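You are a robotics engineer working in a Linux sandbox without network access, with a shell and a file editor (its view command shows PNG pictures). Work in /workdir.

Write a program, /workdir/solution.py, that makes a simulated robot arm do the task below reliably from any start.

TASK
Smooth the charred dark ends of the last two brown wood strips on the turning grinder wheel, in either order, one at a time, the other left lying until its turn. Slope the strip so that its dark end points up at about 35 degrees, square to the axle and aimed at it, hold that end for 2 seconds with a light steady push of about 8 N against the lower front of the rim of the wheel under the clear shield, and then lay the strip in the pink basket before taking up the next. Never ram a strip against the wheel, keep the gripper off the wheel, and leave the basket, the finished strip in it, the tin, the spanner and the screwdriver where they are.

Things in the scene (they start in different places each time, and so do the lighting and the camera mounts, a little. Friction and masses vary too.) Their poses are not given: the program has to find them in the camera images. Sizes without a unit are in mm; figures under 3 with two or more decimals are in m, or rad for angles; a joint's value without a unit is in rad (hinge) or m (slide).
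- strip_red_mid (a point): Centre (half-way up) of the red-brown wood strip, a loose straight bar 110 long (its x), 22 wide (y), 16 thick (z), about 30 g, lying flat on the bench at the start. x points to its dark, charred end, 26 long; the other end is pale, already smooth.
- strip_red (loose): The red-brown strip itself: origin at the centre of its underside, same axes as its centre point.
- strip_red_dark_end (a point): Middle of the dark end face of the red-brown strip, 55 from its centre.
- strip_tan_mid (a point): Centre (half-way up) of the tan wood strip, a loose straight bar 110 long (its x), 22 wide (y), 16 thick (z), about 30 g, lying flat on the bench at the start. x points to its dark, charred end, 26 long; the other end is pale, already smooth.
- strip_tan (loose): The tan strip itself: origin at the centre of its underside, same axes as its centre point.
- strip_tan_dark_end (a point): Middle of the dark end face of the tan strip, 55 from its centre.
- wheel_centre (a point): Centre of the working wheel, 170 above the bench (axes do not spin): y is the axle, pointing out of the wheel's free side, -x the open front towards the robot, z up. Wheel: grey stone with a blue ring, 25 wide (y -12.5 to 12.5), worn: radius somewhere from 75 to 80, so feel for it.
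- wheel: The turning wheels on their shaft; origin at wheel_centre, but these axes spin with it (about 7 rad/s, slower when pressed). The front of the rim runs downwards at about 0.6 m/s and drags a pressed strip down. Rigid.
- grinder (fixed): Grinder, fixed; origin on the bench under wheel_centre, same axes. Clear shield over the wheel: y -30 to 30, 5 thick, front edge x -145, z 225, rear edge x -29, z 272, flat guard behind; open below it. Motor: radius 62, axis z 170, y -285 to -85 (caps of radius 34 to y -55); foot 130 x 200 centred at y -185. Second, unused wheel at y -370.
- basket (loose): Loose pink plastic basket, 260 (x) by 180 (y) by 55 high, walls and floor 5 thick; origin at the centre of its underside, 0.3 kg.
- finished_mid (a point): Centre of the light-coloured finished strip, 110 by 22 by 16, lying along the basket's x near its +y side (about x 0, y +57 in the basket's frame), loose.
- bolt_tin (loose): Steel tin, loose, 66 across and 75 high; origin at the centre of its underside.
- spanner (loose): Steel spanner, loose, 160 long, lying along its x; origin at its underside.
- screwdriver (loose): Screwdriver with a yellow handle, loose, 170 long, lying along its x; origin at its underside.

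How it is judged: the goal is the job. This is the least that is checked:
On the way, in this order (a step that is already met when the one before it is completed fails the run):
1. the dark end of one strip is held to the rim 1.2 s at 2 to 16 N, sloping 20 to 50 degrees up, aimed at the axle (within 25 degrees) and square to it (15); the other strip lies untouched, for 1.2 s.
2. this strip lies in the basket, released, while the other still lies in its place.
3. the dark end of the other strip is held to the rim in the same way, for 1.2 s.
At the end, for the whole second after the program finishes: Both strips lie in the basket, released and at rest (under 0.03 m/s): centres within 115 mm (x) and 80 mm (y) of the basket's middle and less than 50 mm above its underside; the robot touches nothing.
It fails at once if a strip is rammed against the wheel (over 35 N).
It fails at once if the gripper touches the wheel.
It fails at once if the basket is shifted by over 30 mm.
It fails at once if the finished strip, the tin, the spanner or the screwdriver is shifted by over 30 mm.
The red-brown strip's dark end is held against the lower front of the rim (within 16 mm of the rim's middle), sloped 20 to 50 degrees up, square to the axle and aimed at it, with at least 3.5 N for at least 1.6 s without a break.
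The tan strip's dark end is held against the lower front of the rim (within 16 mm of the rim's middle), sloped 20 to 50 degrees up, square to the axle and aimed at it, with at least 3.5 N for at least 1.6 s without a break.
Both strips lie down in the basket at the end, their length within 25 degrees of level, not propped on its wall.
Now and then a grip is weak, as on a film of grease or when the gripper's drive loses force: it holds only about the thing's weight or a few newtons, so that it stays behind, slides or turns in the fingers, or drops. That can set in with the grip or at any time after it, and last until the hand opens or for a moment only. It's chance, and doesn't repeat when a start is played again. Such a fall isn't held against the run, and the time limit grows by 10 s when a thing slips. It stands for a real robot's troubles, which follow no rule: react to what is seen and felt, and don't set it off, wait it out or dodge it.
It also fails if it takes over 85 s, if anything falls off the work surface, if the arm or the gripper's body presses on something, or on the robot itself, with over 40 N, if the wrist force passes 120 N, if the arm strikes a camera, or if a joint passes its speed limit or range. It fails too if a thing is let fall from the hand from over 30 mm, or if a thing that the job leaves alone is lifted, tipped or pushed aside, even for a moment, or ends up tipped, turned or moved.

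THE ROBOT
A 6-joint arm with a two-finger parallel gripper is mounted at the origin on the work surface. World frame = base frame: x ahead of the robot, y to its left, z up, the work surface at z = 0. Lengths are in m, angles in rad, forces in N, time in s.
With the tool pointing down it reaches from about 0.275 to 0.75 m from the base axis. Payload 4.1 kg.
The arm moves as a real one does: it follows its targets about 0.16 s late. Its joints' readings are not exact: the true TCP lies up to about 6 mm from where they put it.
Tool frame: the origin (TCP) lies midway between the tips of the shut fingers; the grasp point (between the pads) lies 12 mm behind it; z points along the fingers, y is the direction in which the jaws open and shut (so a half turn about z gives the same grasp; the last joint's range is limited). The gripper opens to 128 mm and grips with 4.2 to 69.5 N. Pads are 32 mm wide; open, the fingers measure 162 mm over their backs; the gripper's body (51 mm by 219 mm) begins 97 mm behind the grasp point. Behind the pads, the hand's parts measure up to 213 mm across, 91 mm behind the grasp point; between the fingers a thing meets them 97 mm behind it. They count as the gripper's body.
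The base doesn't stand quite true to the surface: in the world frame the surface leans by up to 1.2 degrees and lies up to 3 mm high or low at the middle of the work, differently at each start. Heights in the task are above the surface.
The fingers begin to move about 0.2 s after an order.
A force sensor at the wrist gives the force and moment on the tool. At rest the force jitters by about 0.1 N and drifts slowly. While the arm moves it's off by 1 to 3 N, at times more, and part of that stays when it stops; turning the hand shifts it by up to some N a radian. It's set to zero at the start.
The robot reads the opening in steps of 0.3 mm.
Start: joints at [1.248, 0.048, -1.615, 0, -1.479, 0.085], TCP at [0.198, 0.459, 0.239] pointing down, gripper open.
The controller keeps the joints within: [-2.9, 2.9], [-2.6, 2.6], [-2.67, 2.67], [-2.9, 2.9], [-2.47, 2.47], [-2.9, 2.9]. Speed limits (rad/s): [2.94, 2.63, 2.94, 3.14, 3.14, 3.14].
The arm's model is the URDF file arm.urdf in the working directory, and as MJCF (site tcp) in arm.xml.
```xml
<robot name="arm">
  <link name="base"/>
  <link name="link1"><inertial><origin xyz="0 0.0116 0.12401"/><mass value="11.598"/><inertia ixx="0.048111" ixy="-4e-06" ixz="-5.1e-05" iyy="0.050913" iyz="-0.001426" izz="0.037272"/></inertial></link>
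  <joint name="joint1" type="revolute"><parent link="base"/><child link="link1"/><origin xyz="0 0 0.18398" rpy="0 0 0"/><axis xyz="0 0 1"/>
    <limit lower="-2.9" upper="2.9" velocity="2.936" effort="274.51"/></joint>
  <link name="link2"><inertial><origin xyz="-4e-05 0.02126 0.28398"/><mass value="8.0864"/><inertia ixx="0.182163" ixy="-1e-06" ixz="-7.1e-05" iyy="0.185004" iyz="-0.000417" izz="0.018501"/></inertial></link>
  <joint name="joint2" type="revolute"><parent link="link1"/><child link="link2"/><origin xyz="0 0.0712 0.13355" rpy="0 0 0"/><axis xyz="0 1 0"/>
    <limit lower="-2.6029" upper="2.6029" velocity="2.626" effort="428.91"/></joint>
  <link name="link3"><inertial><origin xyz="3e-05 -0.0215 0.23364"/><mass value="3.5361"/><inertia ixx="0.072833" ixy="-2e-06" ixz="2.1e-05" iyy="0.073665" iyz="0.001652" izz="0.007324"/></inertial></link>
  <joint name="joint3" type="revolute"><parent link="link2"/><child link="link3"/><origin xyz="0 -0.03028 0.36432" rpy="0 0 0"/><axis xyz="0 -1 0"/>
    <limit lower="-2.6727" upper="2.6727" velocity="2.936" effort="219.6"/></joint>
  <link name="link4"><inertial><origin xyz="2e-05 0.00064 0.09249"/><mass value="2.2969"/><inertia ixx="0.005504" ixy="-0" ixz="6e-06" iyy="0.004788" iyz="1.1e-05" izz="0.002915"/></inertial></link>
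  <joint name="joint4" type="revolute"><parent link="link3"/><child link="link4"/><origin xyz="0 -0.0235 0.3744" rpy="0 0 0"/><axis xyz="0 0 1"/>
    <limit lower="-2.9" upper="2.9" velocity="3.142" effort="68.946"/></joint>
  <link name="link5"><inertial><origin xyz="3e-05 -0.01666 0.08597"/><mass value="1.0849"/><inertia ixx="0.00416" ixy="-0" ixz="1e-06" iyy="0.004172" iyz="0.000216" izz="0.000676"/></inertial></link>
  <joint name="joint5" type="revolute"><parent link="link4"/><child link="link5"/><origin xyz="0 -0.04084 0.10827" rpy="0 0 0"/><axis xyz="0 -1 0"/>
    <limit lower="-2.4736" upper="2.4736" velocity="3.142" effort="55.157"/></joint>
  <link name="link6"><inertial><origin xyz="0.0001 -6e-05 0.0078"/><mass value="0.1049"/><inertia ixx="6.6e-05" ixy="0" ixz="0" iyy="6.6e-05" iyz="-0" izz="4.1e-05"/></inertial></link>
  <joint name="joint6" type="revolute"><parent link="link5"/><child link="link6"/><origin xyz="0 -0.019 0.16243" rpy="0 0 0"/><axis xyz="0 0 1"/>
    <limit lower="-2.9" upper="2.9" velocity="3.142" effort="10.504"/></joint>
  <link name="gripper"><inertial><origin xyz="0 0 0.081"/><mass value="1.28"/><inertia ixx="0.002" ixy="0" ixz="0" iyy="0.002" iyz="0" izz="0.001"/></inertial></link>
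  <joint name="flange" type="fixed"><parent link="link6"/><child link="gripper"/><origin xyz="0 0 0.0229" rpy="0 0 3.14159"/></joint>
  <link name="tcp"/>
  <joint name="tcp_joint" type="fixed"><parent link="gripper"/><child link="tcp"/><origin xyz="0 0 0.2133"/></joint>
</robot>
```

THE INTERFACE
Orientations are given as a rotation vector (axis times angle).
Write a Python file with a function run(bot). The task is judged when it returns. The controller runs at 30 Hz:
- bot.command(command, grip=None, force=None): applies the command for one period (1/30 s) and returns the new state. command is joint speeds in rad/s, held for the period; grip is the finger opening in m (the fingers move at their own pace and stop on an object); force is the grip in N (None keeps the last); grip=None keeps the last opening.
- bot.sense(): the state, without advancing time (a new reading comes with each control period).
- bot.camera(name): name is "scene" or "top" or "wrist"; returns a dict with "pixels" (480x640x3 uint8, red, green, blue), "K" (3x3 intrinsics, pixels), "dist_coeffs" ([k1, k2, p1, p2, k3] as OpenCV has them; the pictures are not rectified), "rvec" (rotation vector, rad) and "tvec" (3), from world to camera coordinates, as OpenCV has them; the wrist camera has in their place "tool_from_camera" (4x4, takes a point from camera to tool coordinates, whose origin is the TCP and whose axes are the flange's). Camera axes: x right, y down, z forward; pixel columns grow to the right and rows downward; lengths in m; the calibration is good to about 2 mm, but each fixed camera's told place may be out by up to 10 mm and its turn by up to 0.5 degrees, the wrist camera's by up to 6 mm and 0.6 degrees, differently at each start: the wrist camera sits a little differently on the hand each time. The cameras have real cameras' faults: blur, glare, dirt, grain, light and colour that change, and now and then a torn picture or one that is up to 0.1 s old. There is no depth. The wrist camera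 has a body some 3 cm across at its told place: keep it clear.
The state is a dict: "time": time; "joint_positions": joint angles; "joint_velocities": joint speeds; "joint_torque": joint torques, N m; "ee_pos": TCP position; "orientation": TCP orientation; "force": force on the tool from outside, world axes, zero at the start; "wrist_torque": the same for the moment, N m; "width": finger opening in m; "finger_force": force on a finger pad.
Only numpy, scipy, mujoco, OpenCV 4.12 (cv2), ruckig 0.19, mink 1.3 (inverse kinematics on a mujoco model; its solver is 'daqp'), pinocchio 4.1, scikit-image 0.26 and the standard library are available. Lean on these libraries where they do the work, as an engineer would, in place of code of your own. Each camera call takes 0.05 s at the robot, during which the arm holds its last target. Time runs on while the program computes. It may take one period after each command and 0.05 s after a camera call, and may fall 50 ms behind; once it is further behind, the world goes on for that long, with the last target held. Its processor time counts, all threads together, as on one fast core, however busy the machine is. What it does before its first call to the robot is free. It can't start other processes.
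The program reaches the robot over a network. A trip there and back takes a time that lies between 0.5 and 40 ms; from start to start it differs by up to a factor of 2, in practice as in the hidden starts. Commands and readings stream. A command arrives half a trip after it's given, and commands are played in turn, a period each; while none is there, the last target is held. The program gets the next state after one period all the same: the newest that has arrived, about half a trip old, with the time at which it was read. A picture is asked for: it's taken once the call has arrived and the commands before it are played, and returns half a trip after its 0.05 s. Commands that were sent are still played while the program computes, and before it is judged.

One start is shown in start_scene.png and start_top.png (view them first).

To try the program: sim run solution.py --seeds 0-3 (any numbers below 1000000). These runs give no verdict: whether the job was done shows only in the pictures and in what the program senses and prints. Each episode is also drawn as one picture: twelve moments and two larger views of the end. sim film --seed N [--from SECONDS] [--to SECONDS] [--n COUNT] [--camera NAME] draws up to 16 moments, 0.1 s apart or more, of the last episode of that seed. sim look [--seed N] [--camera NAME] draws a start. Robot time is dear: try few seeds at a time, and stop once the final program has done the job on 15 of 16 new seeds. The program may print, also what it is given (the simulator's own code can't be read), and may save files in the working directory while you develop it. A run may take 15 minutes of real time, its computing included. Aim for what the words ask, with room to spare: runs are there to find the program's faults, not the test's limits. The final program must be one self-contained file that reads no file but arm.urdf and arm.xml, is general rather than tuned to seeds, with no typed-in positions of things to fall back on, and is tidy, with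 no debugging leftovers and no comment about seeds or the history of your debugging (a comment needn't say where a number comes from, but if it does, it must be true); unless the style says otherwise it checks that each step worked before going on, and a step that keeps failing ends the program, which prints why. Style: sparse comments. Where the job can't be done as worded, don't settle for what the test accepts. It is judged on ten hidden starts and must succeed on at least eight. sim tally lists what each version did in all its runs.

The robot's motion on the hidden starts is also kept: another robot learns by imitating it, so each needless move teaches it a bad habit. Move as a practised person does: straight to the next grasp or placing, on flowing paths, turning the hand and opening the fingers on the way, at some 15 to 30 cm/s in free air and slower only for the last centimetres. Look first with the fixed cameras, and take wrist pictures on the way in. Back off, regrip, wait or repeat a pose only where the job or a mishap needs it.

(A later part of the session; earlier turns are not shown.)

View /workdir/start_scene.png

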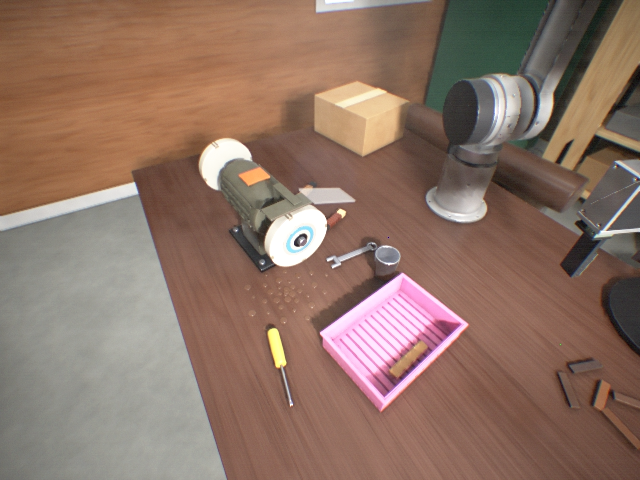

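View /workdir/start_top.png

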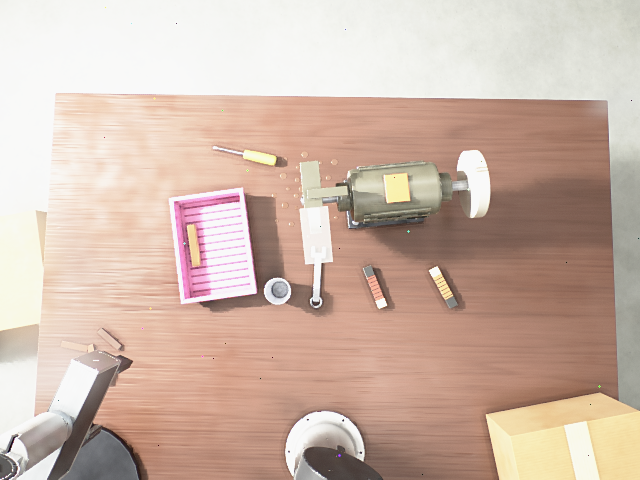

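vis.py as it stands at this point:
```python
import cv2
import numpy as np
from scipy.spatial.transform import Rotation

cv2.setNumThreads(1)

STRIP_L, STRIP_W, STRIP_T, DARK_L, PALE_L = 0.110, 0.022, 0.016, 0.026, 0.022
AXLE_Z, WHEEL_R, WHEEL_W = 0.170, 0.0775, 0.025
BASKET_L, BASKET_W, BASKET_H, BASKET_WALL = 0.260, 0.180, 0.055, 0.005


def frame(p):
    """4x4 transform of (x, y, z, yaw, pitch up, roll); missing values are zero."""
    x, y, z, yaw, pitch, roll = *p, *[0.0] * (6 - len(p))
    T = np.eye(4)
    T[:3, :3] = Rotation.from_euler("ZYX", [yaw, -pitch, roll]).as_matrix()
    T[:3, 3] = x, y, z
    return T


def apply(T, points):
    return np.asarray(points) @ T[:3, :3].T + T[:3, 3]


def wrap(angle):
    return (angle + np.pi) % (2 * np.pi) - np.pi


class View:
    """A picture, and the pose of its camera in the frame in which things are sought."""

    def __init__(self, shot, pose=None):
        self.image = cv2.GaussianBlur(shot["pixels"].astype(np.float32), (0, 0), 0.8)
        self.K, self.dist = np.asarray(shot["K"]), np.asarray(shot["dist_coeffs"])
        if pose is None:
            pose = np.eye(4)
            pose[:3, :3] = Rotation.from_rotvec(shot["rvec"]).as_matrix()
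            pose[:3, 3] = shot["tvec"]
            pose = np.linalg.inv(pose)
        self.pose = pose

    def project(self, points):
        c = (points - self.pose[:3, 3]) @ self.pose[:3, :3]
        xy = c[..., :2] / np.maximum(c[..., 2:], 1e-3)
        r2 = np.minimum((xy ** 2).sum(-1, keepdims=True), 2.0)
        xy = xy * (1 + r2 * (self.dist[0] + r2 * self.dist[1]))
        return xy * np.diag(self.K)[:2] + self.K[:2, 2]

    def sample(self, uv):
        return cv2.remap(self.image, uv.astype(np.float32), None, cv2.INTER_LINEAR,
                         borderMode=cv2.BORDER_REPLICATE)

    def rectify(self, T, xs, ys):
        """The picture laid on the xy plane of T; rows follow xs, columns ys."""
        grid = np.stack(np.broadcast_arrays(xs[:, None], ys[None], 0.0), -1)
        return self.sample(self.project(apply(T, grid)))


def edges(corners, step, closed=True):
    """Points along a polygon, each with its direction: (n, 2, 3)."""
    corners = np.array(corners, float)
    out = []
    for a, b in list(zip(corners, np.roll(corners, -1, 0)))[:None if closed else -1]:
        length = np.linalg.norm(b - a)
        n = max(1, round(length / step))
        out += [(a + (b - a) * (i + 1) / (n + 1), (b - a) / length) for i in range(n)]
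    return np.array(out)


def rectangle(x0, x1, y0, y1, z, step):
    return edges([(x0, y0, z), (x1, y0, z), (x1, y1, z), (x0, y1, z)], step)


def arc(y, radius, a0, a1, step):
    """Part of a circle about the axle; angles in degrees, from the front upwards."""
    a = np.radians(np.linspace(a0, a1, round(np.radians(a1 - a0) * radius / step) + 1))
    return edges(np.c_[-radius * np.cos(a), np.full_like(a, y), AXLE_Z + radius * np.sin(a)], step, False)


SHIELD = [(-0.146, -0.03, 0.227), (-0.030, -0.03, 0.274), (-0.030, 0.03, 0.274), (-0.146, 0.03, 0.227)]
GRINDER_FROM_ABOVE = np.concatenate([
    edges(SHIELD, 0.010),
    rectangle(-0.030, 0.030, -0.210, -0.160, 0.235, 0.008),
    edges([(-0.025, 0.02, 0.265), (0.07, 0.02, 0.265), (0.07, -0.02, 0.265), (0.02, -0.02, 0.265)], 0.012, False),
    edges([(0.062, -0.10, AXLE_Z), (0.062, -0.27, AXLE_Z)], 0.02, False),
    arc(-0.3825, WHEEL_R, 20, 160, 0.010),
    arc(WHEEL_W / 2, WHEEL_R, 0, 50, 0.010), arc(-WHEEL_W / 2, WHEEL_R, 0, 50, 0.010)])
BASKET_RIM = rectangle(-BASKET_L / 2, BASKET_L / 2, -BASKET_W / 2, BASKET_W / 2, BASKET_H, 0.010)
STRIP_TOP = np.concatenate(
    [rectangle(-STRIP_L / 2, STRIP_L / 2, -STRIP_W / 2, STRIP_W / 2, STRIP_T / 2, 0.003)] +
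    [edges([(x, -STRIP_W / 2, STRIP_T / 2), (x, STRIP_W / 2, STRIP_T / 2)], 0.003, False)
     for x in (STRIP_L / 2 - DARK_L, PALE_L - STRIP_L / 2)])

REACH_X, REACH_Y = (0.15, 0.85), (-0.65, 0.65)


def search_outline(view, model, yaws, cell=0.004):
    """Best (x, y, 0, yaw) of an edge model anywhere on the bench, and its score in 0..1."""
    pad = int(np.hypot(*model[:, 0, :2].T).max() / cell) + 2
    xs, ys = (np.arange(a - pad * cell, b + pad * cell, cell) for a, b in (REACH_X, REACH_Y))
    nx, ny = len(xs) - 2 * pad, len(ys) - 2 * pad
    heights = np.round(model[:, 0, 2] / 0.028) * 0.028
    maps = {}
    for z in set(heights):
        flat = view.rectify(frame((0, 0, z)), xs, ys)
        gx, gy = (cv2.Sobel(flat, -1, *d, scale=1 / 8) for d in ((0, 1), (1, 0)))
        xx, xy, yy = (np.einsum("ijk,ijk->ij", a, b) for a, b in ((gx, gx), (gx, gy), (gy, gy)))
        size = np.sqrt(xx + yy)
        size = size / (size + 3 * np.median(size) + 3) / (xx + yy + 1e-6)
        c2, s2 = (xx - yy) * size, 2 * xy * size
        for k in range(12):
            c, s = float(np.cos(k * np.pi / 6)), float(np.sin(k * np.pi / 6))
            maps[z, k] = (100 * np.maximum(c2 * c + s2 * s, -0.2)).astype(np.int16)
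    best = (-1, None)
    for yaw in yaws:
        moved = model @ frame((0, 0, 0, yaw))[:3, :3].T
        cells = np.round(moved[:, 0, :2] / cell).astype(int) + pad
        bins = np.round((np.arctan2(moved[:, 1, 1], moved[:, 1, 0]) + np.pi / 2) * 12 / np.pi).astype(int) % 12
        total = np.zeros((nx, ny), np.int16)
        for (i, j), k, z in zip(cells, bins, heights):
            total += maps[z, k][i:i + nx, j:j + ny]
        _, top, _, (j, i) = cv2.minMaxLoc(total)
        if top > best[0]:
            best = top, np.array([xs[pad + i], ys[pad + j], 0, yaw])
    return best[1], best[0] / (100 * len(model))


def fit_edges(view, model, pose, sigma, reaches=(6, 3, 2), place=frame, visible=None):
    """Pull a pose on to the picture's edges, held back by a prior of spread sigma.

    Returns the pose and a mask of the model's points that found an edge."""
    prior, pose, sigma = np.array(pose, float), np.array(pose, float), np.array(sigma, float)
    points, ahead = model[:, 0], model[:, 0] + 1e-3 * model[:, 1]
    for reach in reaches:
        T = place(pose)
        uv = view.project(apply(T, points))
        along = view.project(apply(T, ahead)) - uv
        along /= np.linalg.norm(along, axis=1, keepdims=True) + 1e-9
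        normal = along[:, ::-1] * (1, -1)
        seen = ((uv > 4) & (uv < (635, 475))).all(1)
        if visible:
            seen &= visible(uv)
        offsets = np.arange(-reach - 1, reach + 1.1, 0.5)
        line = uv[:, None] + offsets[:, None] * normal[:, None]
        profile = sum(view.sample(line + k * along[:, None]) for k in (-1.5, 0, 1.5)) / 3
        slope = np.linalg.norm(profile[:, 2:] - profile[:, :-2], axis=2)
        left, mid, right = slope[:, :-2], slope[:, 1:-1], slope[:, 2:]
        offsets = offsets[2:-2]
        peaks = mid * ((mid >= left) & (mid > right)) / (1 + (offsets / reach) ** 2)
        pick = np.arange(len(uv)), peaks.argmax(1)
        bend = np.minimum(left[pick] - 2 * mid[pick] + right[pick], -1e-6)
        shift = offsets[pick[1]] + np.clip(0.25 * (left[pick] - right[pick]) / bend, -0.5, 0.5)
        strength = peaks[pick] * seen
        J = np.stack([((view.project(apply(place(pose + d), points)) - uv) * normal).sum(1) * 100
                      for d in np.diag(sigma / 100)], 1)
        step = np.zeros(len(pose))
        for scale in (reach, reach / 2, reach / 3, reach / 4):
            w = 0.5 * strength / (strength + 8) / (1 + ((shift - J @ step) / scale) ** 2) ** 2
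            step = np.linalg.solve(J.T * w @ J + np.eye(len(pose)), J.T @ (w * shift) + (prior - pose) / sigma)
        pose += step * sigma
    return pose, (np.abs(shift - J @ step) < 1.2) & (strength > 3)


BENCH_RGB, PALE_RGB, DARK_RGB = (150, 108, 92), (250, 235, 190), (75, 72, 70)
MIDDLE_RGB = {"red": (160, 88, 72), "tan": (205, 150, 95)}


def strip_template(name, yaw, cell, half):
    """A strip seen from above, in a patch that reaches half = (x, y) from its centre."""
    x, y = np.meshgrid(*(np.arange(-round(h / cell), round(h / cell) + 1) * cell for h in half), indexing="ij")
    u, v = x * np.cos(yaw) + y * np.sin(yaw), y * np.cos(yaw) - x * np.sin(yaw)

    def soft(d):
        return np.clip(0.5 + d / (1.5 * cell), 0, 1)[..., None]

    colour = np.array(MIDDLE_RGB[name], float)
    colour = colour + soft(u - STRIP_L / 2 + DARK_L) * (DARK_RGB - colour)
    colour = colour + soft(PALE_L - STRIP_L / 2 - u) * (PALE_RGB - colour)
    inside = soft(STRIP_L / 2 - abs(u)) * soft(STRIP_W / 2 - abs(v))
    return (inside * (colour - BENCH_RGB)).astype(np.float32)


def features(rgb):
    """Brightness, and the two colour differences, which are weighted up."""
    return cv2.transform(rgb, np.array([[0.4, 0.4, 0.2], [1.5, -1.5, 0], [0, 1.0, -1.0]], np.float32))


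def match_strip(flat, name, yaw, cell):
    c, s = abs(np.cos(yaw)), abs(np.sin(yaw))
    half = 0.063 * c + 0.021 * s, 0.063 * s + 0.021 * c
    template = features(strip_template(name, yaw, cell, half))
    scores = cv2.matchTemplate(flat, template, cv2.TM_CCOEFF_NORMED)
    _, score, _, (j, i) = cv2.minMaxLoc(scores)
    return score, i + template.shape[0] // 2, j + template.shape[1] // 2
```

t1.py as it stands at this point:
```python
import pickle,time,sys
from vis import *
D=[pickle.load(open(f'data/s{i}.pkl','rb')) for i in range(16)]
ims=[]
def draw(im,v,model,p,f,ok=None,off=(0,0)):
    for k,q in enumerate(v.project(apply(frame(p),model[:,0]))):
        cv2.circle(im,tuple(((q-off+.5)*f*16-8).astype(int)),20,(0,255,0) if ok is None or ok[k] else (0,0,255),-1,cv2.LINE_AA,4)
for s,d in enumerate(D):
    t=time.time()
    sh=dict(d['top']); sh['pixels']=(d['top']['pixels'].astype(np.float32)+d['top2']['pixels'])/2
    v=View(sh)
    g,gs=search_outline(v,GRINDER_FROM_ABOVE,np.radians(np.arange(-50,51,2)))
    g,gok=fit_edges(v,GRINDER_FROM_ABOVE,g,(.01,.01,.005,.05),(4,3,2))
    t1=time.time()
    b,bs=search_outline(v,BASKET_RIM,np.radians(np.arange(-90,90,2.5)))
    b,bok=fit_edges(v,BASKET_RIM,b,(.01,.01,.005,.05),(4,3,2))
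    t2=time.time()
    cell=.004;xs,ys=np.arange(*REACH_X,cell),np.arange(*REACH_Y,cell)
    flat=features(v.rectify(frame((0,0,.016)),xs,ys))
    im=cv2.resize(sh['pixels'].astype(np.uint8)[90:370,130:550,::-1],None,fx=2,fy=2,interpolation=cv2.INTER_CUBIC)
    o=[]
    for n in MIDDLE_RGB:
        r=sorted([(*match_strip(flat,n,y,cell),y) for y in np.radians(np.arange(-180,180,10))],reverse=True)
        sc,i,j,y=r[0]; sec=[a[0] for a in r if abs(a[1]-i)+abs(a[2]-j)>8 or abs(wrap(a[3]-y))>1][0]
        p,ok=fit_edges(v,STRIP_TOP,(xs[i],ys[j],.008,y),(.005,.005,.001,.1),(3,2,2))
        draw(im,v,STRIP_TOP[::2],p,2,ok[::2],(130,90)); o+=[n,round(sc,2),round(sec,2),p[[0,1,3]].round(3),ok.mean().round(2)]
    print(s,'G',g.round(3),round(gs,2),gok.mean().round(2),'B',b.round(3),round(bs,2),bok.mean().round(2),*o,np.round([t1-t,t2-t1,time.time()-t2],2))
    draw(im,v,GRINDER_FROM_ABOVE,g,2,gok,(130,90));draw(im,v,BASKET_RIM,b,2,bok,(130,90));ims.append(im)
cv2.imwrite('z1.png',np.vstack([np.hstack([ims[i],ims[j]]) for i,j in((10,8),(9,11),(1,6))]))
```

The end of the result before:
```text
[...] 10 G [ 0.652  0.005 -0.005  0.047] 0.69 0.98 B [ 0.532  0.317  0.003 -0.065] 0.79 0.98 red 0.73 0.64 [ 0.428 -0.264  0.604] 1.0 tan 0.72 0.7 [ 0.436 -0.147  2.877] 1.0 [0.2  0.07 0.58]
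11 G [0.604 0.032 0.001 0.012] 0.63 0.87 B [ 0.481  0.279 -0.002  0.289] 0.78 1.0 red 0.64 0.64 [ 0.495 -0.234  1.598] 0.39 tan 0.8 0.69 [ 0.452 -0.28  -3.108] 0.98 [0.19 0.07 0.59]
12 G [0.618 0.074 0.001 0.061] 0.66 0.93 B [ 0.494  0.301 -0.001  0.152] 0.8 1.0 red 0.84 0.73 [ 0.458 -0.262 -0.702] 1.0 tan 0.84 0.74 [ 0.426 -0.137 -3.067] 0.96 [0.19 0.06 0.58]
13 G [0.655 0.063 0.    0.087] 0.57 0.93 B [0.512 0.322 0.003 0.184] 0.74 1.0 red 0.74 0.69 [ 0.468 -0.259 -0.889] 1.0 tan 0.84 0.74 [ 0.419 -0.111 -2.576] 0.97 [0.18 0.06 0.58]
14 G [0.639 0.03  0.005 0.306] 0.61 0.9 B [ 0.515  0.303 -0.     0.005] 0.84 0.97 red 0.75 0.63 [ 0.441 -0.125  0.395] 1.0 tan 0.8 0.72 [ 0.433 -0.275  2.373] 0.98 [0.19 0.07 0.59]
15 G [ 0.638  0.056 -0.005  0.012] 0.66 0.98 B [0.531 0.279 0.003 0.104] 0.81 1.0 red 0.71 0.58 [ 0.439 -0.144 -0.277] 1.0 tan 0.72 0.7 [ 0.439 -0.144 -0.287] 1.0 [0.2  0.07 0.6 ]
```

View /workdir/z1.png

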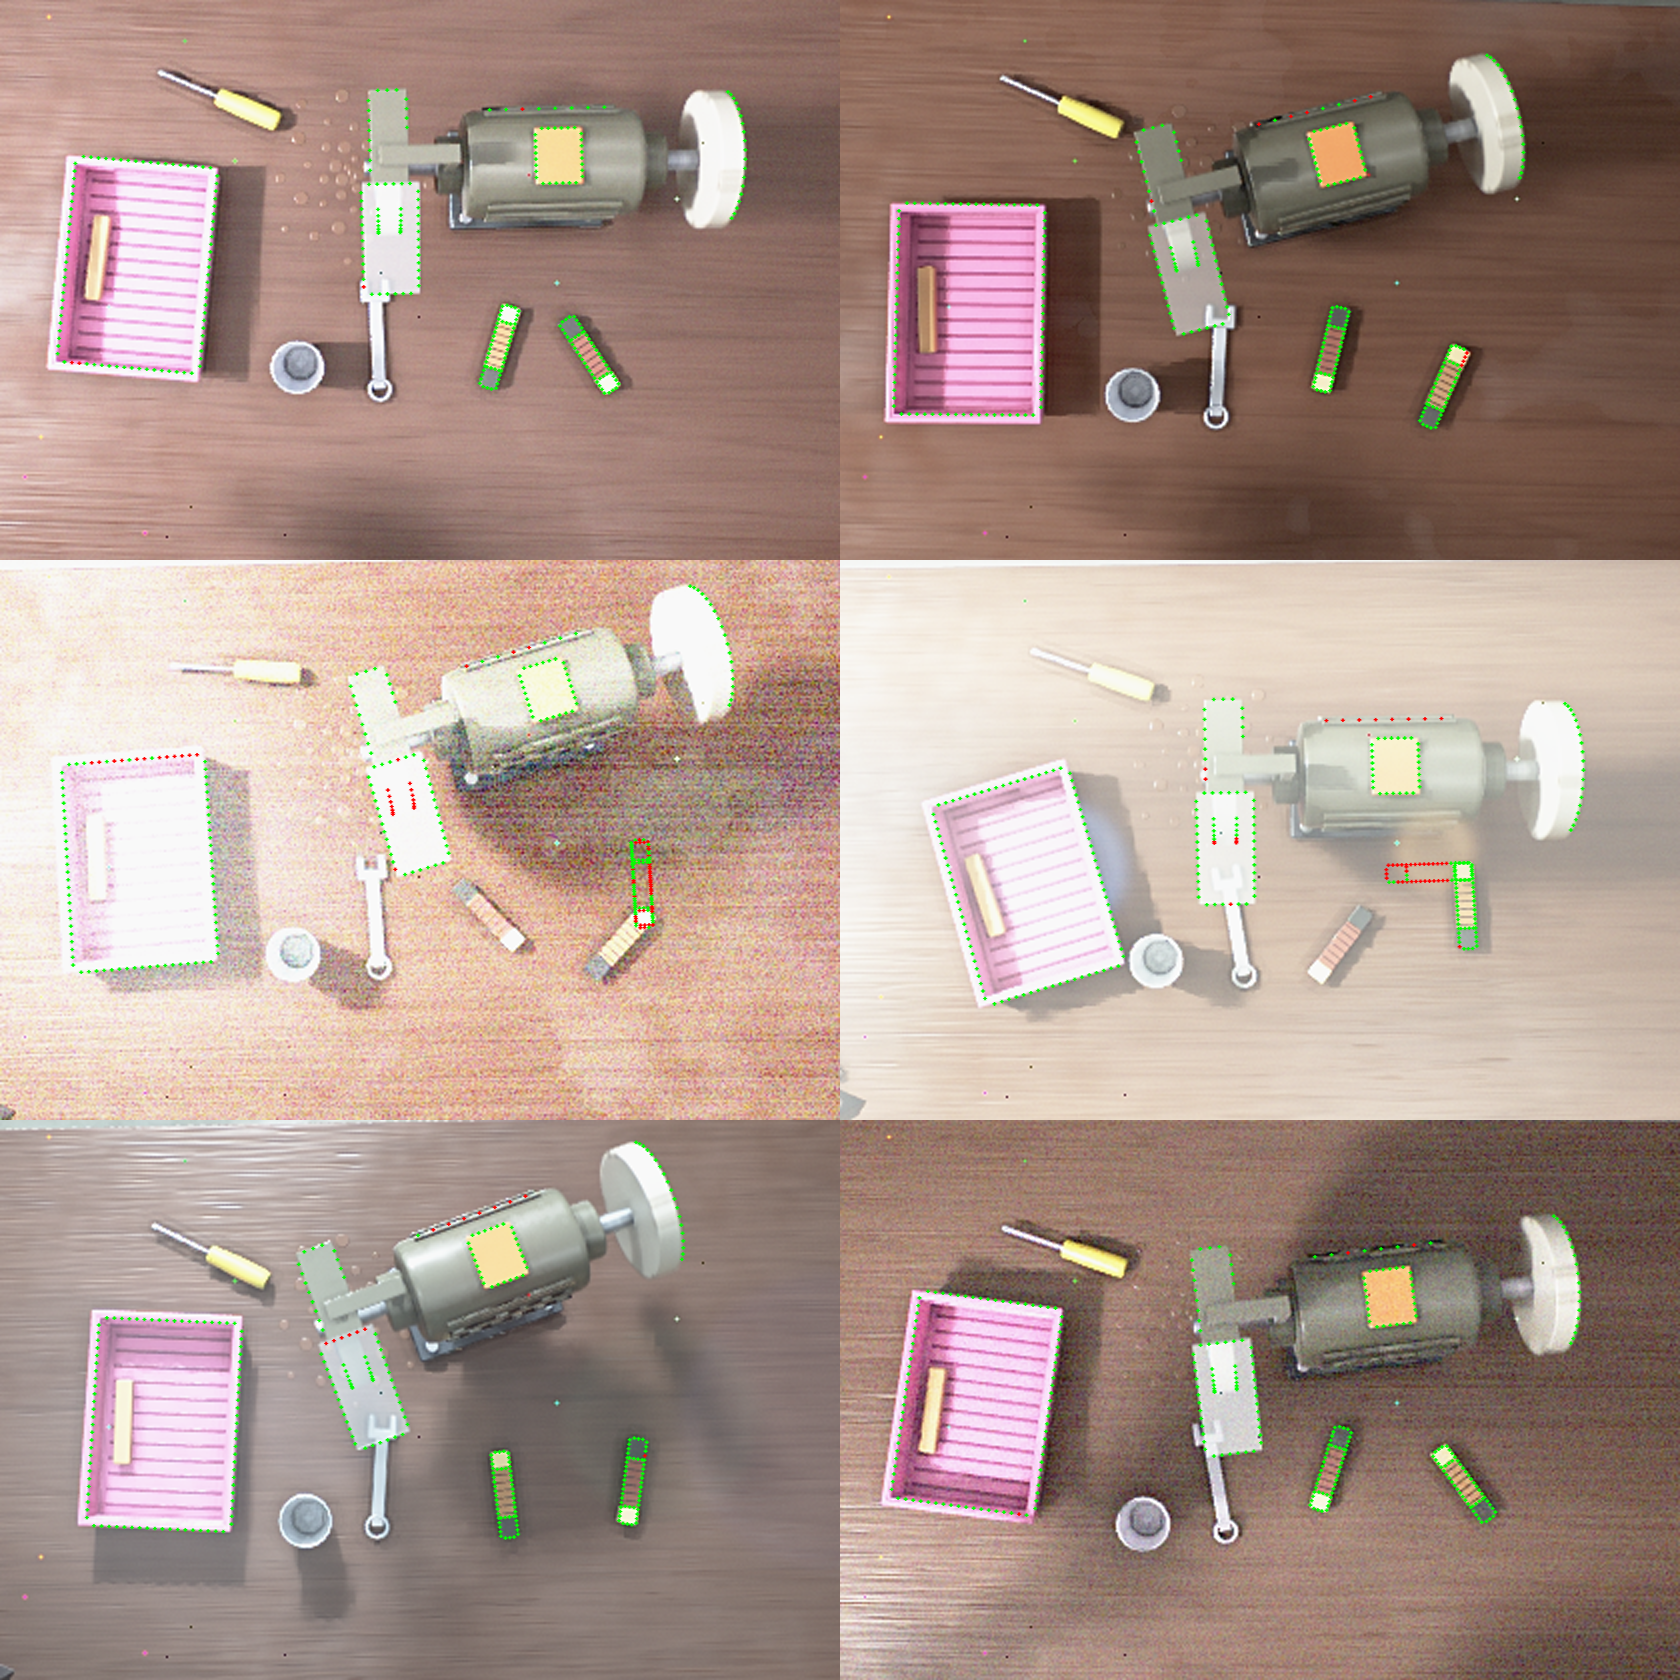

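```bash
cd /workdir; python - <<'E'
s=open('vis.py').read()
s=s[:s.index('BENCH_RGB')]
a=s.index('def search_outline'); b=s.index('def fit_edges')
s=s[:a]+'''def search_outline(view, model, yaws, cell, count=1, area=(REACH_X, REACH_Y)):
    """The poses (x, y, 0, yaw) on the bench at which an edge model fits best."""
    pad = int(np.hypot(*model[:, 0, :2].T).max() / cell) + 2
    xs, ys = (np.arange(a - pad * cell, b + pad * cell, cell) for a, b in area)
    nx, ny = len(xs) - 2 * pad, len(ys) - 2 * pad
    heights = np.round((model[:, 0, 2] - model[0, 0, 2]) / 0.025) * 0.025 + model[0, 0, 2]
    maps = {}
    for z in set(heights):
        flat = view.rectify(frame((0, 0, z)), xs, ys)
        gx, gy = (cv2.Sobel(flat, -1, *d, scale=1 / 8) for d in ((0, 1), (1, 0)))
        xx, xy, yy = (np.einsum("ijk,ijk->ij", a, b) for a, b in ((gx, gx), (gx, gy), (gy, gy)))
        size = np.sqrt(xx + yy)
        size = size / (size + 3 * np.median(size) + 3) / (xx + yy + 1e-6)
        c2, s2 = (xx - yy) * size, 2 * xy * size
        for k in range(12):
            c, s = float(np.cos(k * np.pi / 6)), float(np.sin(k * np.pi / 6))
            maps[z, k] = (100 * np.maximum(c2 * c + s2 * s, -0.2)).astype(np.int16)
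    best, best_yaw = np.zeros((nx, ny), np.int16), np.zeros((nx, ny))
    for yaw in yaws:
        moved = model @ frame((0, 0, 0, yaw))[:3, :3].T
        cells = np.round(moved[:, 0, :2] / cell).astype(int) + pad
        bins = np.round(np.arctan2(moved[:, 1, 1], moved[:, 1, 0]) * 12 / np.pi + 6).astype(int) % 12
        total = np.zeros((nx, ny), np.int16)
        for (i, j), k, z in zip(cells, bins, heights):
            total += maps[z, k][i:i + nx, j:j + ny]
        best_yaw[total > best] = yaw
        np.maximum(best, total, out=best)
    poses = []
    for _ in range(count):
        j, i = cv2.minMaxLoc(best)[3]
        poses.append(np.array([xs[pad + i], ys[pad + j], 0, best_yaw[i, j]]))
        cv2.circle(best, (j, i), round(0.010 / cell), 0, -1)
    return poses


'''+s[b:]
s+='''
def strip_contrast(view, T):
    """How clearly a strip at T shows its pale end, brown middle and dark end (0 or less: not)."""
    def colour(x0, x1, y0=-0.007, y1=0.007):
        patch = view.rectify(T @ frame((0, 0, STRIP_T / 2)), np.linspace(x0, x1, 6), np.linspace(y0, y1, 4))
        return np.median(patch.reshape(-1, 3), axis=0)

    pale, middle, dark = colour(-0.051, -0.037), colour(-0.028, 0.024), colour(0.033, 0.051)
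    beside = min(colour(-0.051, -0.037, s * 0.016, s * 0.022)[1] for s in (1, -1))
    return min(pale[1] - middle[1], pale[1] - beside, middle[0] - dark[0],
               2 * (middle[0] - middle[2] - dark[0] + dark[2]))


def find_strips(view, area=(REACH_X, REACH_Y)):
    """Poses of the centres of the strips that lie on the bench, the clearest first."""
    outline = STRIP_TOP + [(0, 0, STRIP_T / 2), (0, 0, 0)]
    found = []
    for guess in search_outline(view, outline, np.radians(np.arange(0, 180, 5)), 0.003, 40, area):
        for turn in (0, np.pi):
            pose = guess + (0, 0, STRIP_T / 2, turn)
            if strip_contrast(view, frame(pose)) > 0:
                pose, hits = fit_edges(view, STRIP_TOP, pose, (0.005, 0.005, 0.001, 0.1), (3, 2, 2))
                contrast = strip_contrast(view, frame(pose))
                if contrast > 5 and hits.mean() > 0.7:
                    found.append((hits.mean() * contrast / (contrast + 10), pose))
    strips = []
    for sc, pose in sorted(found, key=lambda f: -f[0]):
        if all(np.linalg.norm((pose - other)[:2]) > STRIP_W for other in strips):
            strips.append(pose); print('   ',round(sc,2),round(strip_contrast(view, frame(pose))),pose.round(3),end='')
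    return strips
'''
open('vis.py','w').write(s)
E
cat > t1.py <<'E'
import pickle,time,sys
from vis import *
D=[pickle.load(open(f'data/s{i}.pkl','rb')) for i in range(16)]
B=[];S=[];G=[]
for s,d in enumerate(D):
    sh=dict(d['top']); sh['pixels']=(d['top']['pixels'].astype(np.float32)+d['top2']['pixels'])/2
    v=View(sh);t=time.time()
    st=find_strips(v);print(s,round(time.time()-t,2))
    b,=search_outline(v,BASKET_RIM,np.radians(np.arange(-90,90,2.5)),.004)
    b,bok=fit_edges(v,BASKET_RIM,b,(.01,.01,.0005,.05),(4,3,2))
    B.append(v.rectify(frame(b)@frame((0,0,.055)),np.arange(-.15,.15,.0005),np.arange(-.11,.11,.0005)))
    S+=[v.rectify(frame(p)@frame((0,0,.008)),np.arange(-.075,.075,.00025),np.arange(-.03,.03,.00025)) for p in st[:2]]
B=np.mean(B,0);S=np.mean(S,0)
print(B[280:320,:70,1].mean(0).round()[::2],B[280:320,:-70:-1,1].mean(0).round()[::2],B[:70,200:240,1].mean(1).round()[::2])
cv2.imwrite('z1.png',np.hstack([B,S])[...,::-1])
E
OMP_NUM_THREADS=1 python t1.py
```

View /workdir/z1.png

```text
    0.85 57 [ 0.442 -0.265  0.008  0.407]    0.85 57 [ 0.46  -0.116  0.008  2.242]    0.54 20 [0.45  0.368 0.008 3.5  ]0 0.12
    0.85 63 [ 0.418 -0.123  0.008  3.226]    0.83 50 [ 0.431 -0.288  0.008  6.116]1 0.1
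    0.9 88 [ 0.451 -0.123  0.008  2.518]    0.87 66 [ 0.43  -0.275  0.008  5.477]2 0.12
    0.88 83 [ 0.449 -0.306  0.008  5.671]    0.83 49 [ 0.413 -0.143  0.008  3.174]    0.41 8 [ 0.387 -0.144  0.008  3.178]3 0.12
    0.88 79 [ 0.435 -0.136  0.008  3.107]    0.82 69 [ 0.449 -0.279  0.008  5.685]4 0.11
    0.91 98 [ 0.407 -0.136  0.008  5.44 ]    0.86 59 [ 0.407 -0.26   0.008  2.655]5 0.12
    0.88 73 [ 0.462 -0.134  0.008  5.991]    0.88 83 [ 0.445 -0.305  0.008  3.778]    0.24 5 [0.734 0.202 0.008 1.376]6 0.12
    0.88 71 [ 0.454 -0.287  0.008  0.591]    0.86 59 [ 0.424 -0.122  0.008  2.755]7 0.12
    0.87 65 [ 0.457 -0.143  0.008  6.048]    0.82 74 [ 0.411 -0.291  0.008  2.711]    0.3 6 [0.408 0.412 0.008 0.006]8 0.12
    0.8 39 [ 0.458 -0.113  0.008  0.756]    0.5 16 [ 0.416 -0.283  0.008  2.349]9 0.12
    0.88 72 [ 0.428 -0.264  0.008  0.61 ]    0.83 50 [ 0.436 -0.147  0.008  2.869]    0.37 8 [ 0.411 -0.14   0.008  2.87 ]10 0.13
    0.84 56 [ 0.403 -0.117  0.008  5.616]    0.77 37 [ 0.452 -0.28   0.008  3.176]11 0.12
    0.85 55 [ 0.458 -0.262  0.008  5.581]    0.84 78 [ 0.427 -0.137  0.008  3.225]12 0.11
    0.86 79 [ 0.419 -0.111  0.008  3.707]    0.84 52 [ 0.468 -0.259  0.008  5.394]13 0.11
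    0.89 84 [ 0.441 -0.125  0.008  0.402]    0.87 76 [ 0.433 -0.275  0.008  2.359]    0.44 12 [0.443 0.402 0.008 0.004]    0.28 5 [0.465 0.403 0.008 0.008]14 0.13
    0.89 83 [ 0.439 -0.144  0.008  6.002]    0.84 51 [ 0.433 -0.26   0.008  3.77 ]15 0.11
[103. 102. 101. 100.  99.  98.  97.  97.  96.  95.  94.  93.  92.  91.
  91.  93.  97. 106. 119. 136. 157. 178. 197. 212. 222. 228. 231. 231.
 229. 226. 222. 217. 212. 208. 205.] [166. 166. 165. 164. 165. 167. 172. 180. 191. 203. 214. 222. 226. 227.
 225. 220. 212. 203. 190. 176. 162. 151. 143. 138. 135. 133. 131. 130.
 128. 125. 122. 119. 116. 113. 110.] [121. 120. 120. 119. 118. 117. 117. 117. 119. 121. 123. 124. 125. 125.
 124. 123. 123. 127. 134. 146. 160. 176. 191. 202. 209. 213. 215. 215.
 214. 213. 212. 210. 208. 206. 204.]
[ WARN:0@4.101] global loadsave.cpp:1063 imwrite_ Unsupported depth image for selected encoder is fallbacked to CV_8U.
```

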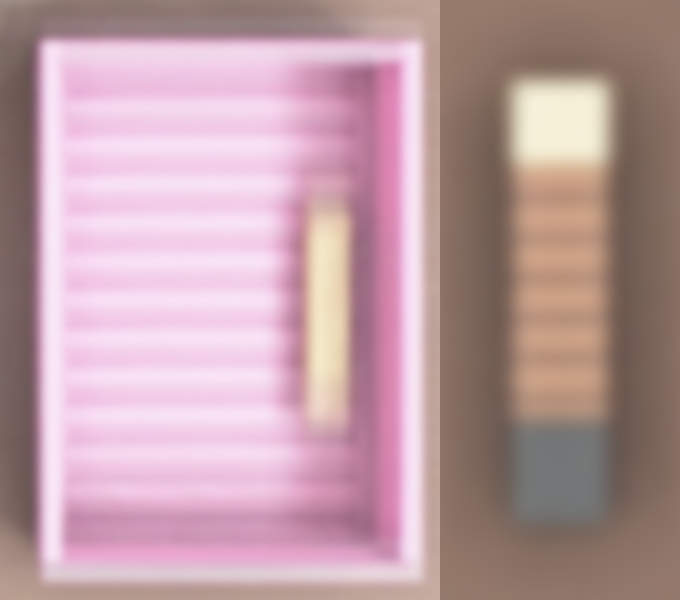

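```bash
cd /workdir; python - <<'E'
s=open('vis.py').read()
s=s.replace("BASKET_RIM = rectangle(-BASKET_L / 2, BASKET_L / 2, -BASKET_W / 2, BASKET_W / 2, BASKET_H, 0.010)",
"""BASKET_RIM = np.concatenate([
    rectangle(-BASKET_L / 2 - d, BASKET_L / 2 + d, -BASKET_W / 2 - d, BASKET_W / 2 + d, BASKET_H, step)
    for d, step in ((BASKET_WALL, 0.007), (-BASKET_WALL, 0.014))])""")
s=s.replace("; print('   ',round(sc,2),round(strip_contrast(view, frame(pose))),pose.round(3),end='')","").replace("> STRIP_W for other","> STRIP_L / 2 for other")
open('vis.py','w').write(s)
E
cat > mot.py <<'E'
import mujoco, mink
DT = 1 / 30
DOWN = np.diag([1.0, -1.0, -1.0, 1.0])
def tool_frame(p): return frame(p) @ DOWN
class Arm:
    def __init__(s, bot):
        s.model = mujoco.MjModel.from_xml_path("arm.xml")
        s.cfg = mink.Configuration(s.model)
        s.task = mink.FrameTask("tcp", "site", 1.0, 0.3)
        s.bot = bot; s.state = bot.sense(); s.q = np.array(s.state["joint_positions"]); s.cfg.update(s.q)
        T = s.cfg.get_transform_frame_to_world("tcp", "site").as_matrix()
        s.pose = np.r_[T[:3, 3], np.arctan2(T[1, 0], T[0, 0]), 0]
        s.log=[]; s.pics=[]; s.grip=None
    def step(s, p):
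        s.pose = p
        s.task.set_target(mink.SE3.from_matrix(tool_frame(p)))
        for _ in range(2): s.cfg.integrate_inplace(mink.solve_ik(s.cfg, [s.task], 1.0, "daqp", damping=1e-8), 1.0)
        q = s.cfg.q
        s.state = s.bot.command((q - s.q) / DT, s.grip, 50); s.q = q
        s.log.append(dict(s.state, p=p.copy(), q=q.copy()))
    def go(s, p, T):
        a = s.pose.copy(); n = round(T / DT)
        for i in range(1, n + 1):
            u = i / n; s.step(a + (np.array(p) - a) * u * u * (3 - 2 * u))
    def wait(s, T): s.go(s.pose, T)
    def pic(s, tag):
        t0=s.bot.sense()['time']; sh = s.bot.camera('wrist'); s.pics.append((tag, sh, s.bot.sense(), t0))
E
cat vis.py mot.py - > ex.py <<'E'
import pickle
def run(bot):
    a=Arm(bot); a.pic('start'); top=bot.camera('top'); v=View(top)
    g,=search_outline(v,GRINDER_FROM_ABOVE,np.radians(np.arange(-50,51,2)),.004)
    g,_=fit_edges(v,GRINDER_FROM_ABOVE,g,(.01,.01,.005,.05),(4,3,2))
    b,=search_outline(v,BASKET_RIM,np.radians(np.arange(-90,90,2.5)),.004)
    b,_=fit_edges(v,BASKET_RIM,b,(.01,.01,.005,.05),(4,3,2))
    st=[s for s in find_strips(v)[:2] if np.cos(s[3])>0][0]; st[3]=wrap(st[3]); print(g,b,st)
    try:
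        a.grip=.06
        a.go((.38,0.05,.22,0.3,0),1.8)
        a.go((st[0],st[1],.12,st[3],0),1.6); a.wait(.5); a.pic('h120')
        for i in range(1,25):
            a.step(a.pose+(0,0,-.0025,0,0))
            if i%6==0:a.pic('moving')
        a.wait(.6); a.pic('h60')
        p=apply(frame(st),(-.01,0,0))
        a.go((p[0],p[1],.02,st[3],0),.6); a.wait(.4); a.pic('h20'); f0=a.state['force'][2]
        for i in range(100):
            a.step(a.pose+(0,0,-.0003,0,0))
            if a.state['force'][2]-f0>3:break
        a.wait(.5); print('touch',a.pose,a.state['ee_pos'],a.state['force'])
        a.go(a.pose+(0,0,.005,0,0),.2); a.wait(.3); a.pic('pre'); a.grip=0; a.wait(1.); a.pic('closed')
        home=a.pose.copy()
        a.go(a.pose+(0,0,.07,0,0),.7); a.wait(.3);a.pic('lifted')
        G=frame(g); s=np.radians(35)
        def at(d): return np.r_[apply(G@frame((0,0,.17,0,s)),(-.0775-.065-d,0,-.006)),g[3],s]
        a.go(np.r_[apply(G,(-.21,0,.09)),g[3],.38],2.); a.wait(.3);a.pic('via')
        a.go(at(.035),1);a.wait(.4);a.pic('s35')
        a.go(at(.022),.5);a.wait(.4);a.pic('s22'); f0=a.state['force'].copy(); u=frame(at(0))[:3,0]
        d=.022
        while d>-.02 and -(a.state['force']-f0)@u<3:
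            d-=.0002; a.step(at(d))
        print('contact',d); a.wait(1); a.pic('contact')
        for i in range(45):
            d-=np.clip((8+(a.state['force']-f0)@u)*1e-5,-1e-4,1e-4); a.step(at(d))
        a.go(at(.03),.6); a.go(np.r_[apply(G,(-.21,0,.14)),g[3],.2],1.)
        a.go((b[0]-.03,b[1]-.03,.14,b[3],0),1.6); a.wait(.3); a.pic('b140')
        a.go(a.pose-(0,0,.07,0,0),.6); a.wait(.3); a.pic('b70')
    finally:
        pickle.dump((a.log,a.pics,top,g,b,st),open('data/ex.pkl','wb'))
E
sim run ex.py --seeds 10
```

```text
seed 10: ran (31.17 s, 0.46 s of it while the program computed)
  peaks (forces smoothed over 0.04 s; joint_speed as a share of its limit): {'wrist_N': 33.75, 'joint_speed': 0.34}
  printed:
    [ 0.6519566   0.00504366 -0.00521463  0.04610717] [ 0.52691969  0.3223928   0.00480571 -0.06219446] [ 0.428464   -0.26359944  0.00801733  0.60968066]
    touch [ 0.42026569 -0.2693255   0.0023      0.60968066  0.        ] [ 0.4210393  -0.26983242  0.00470711] [-4.51938846  4.66130602 33.00250906]
    contact -0.007799999999999974
seed 10 drawn, picture: /workdir/pics/film_19_10.png
1 run
```

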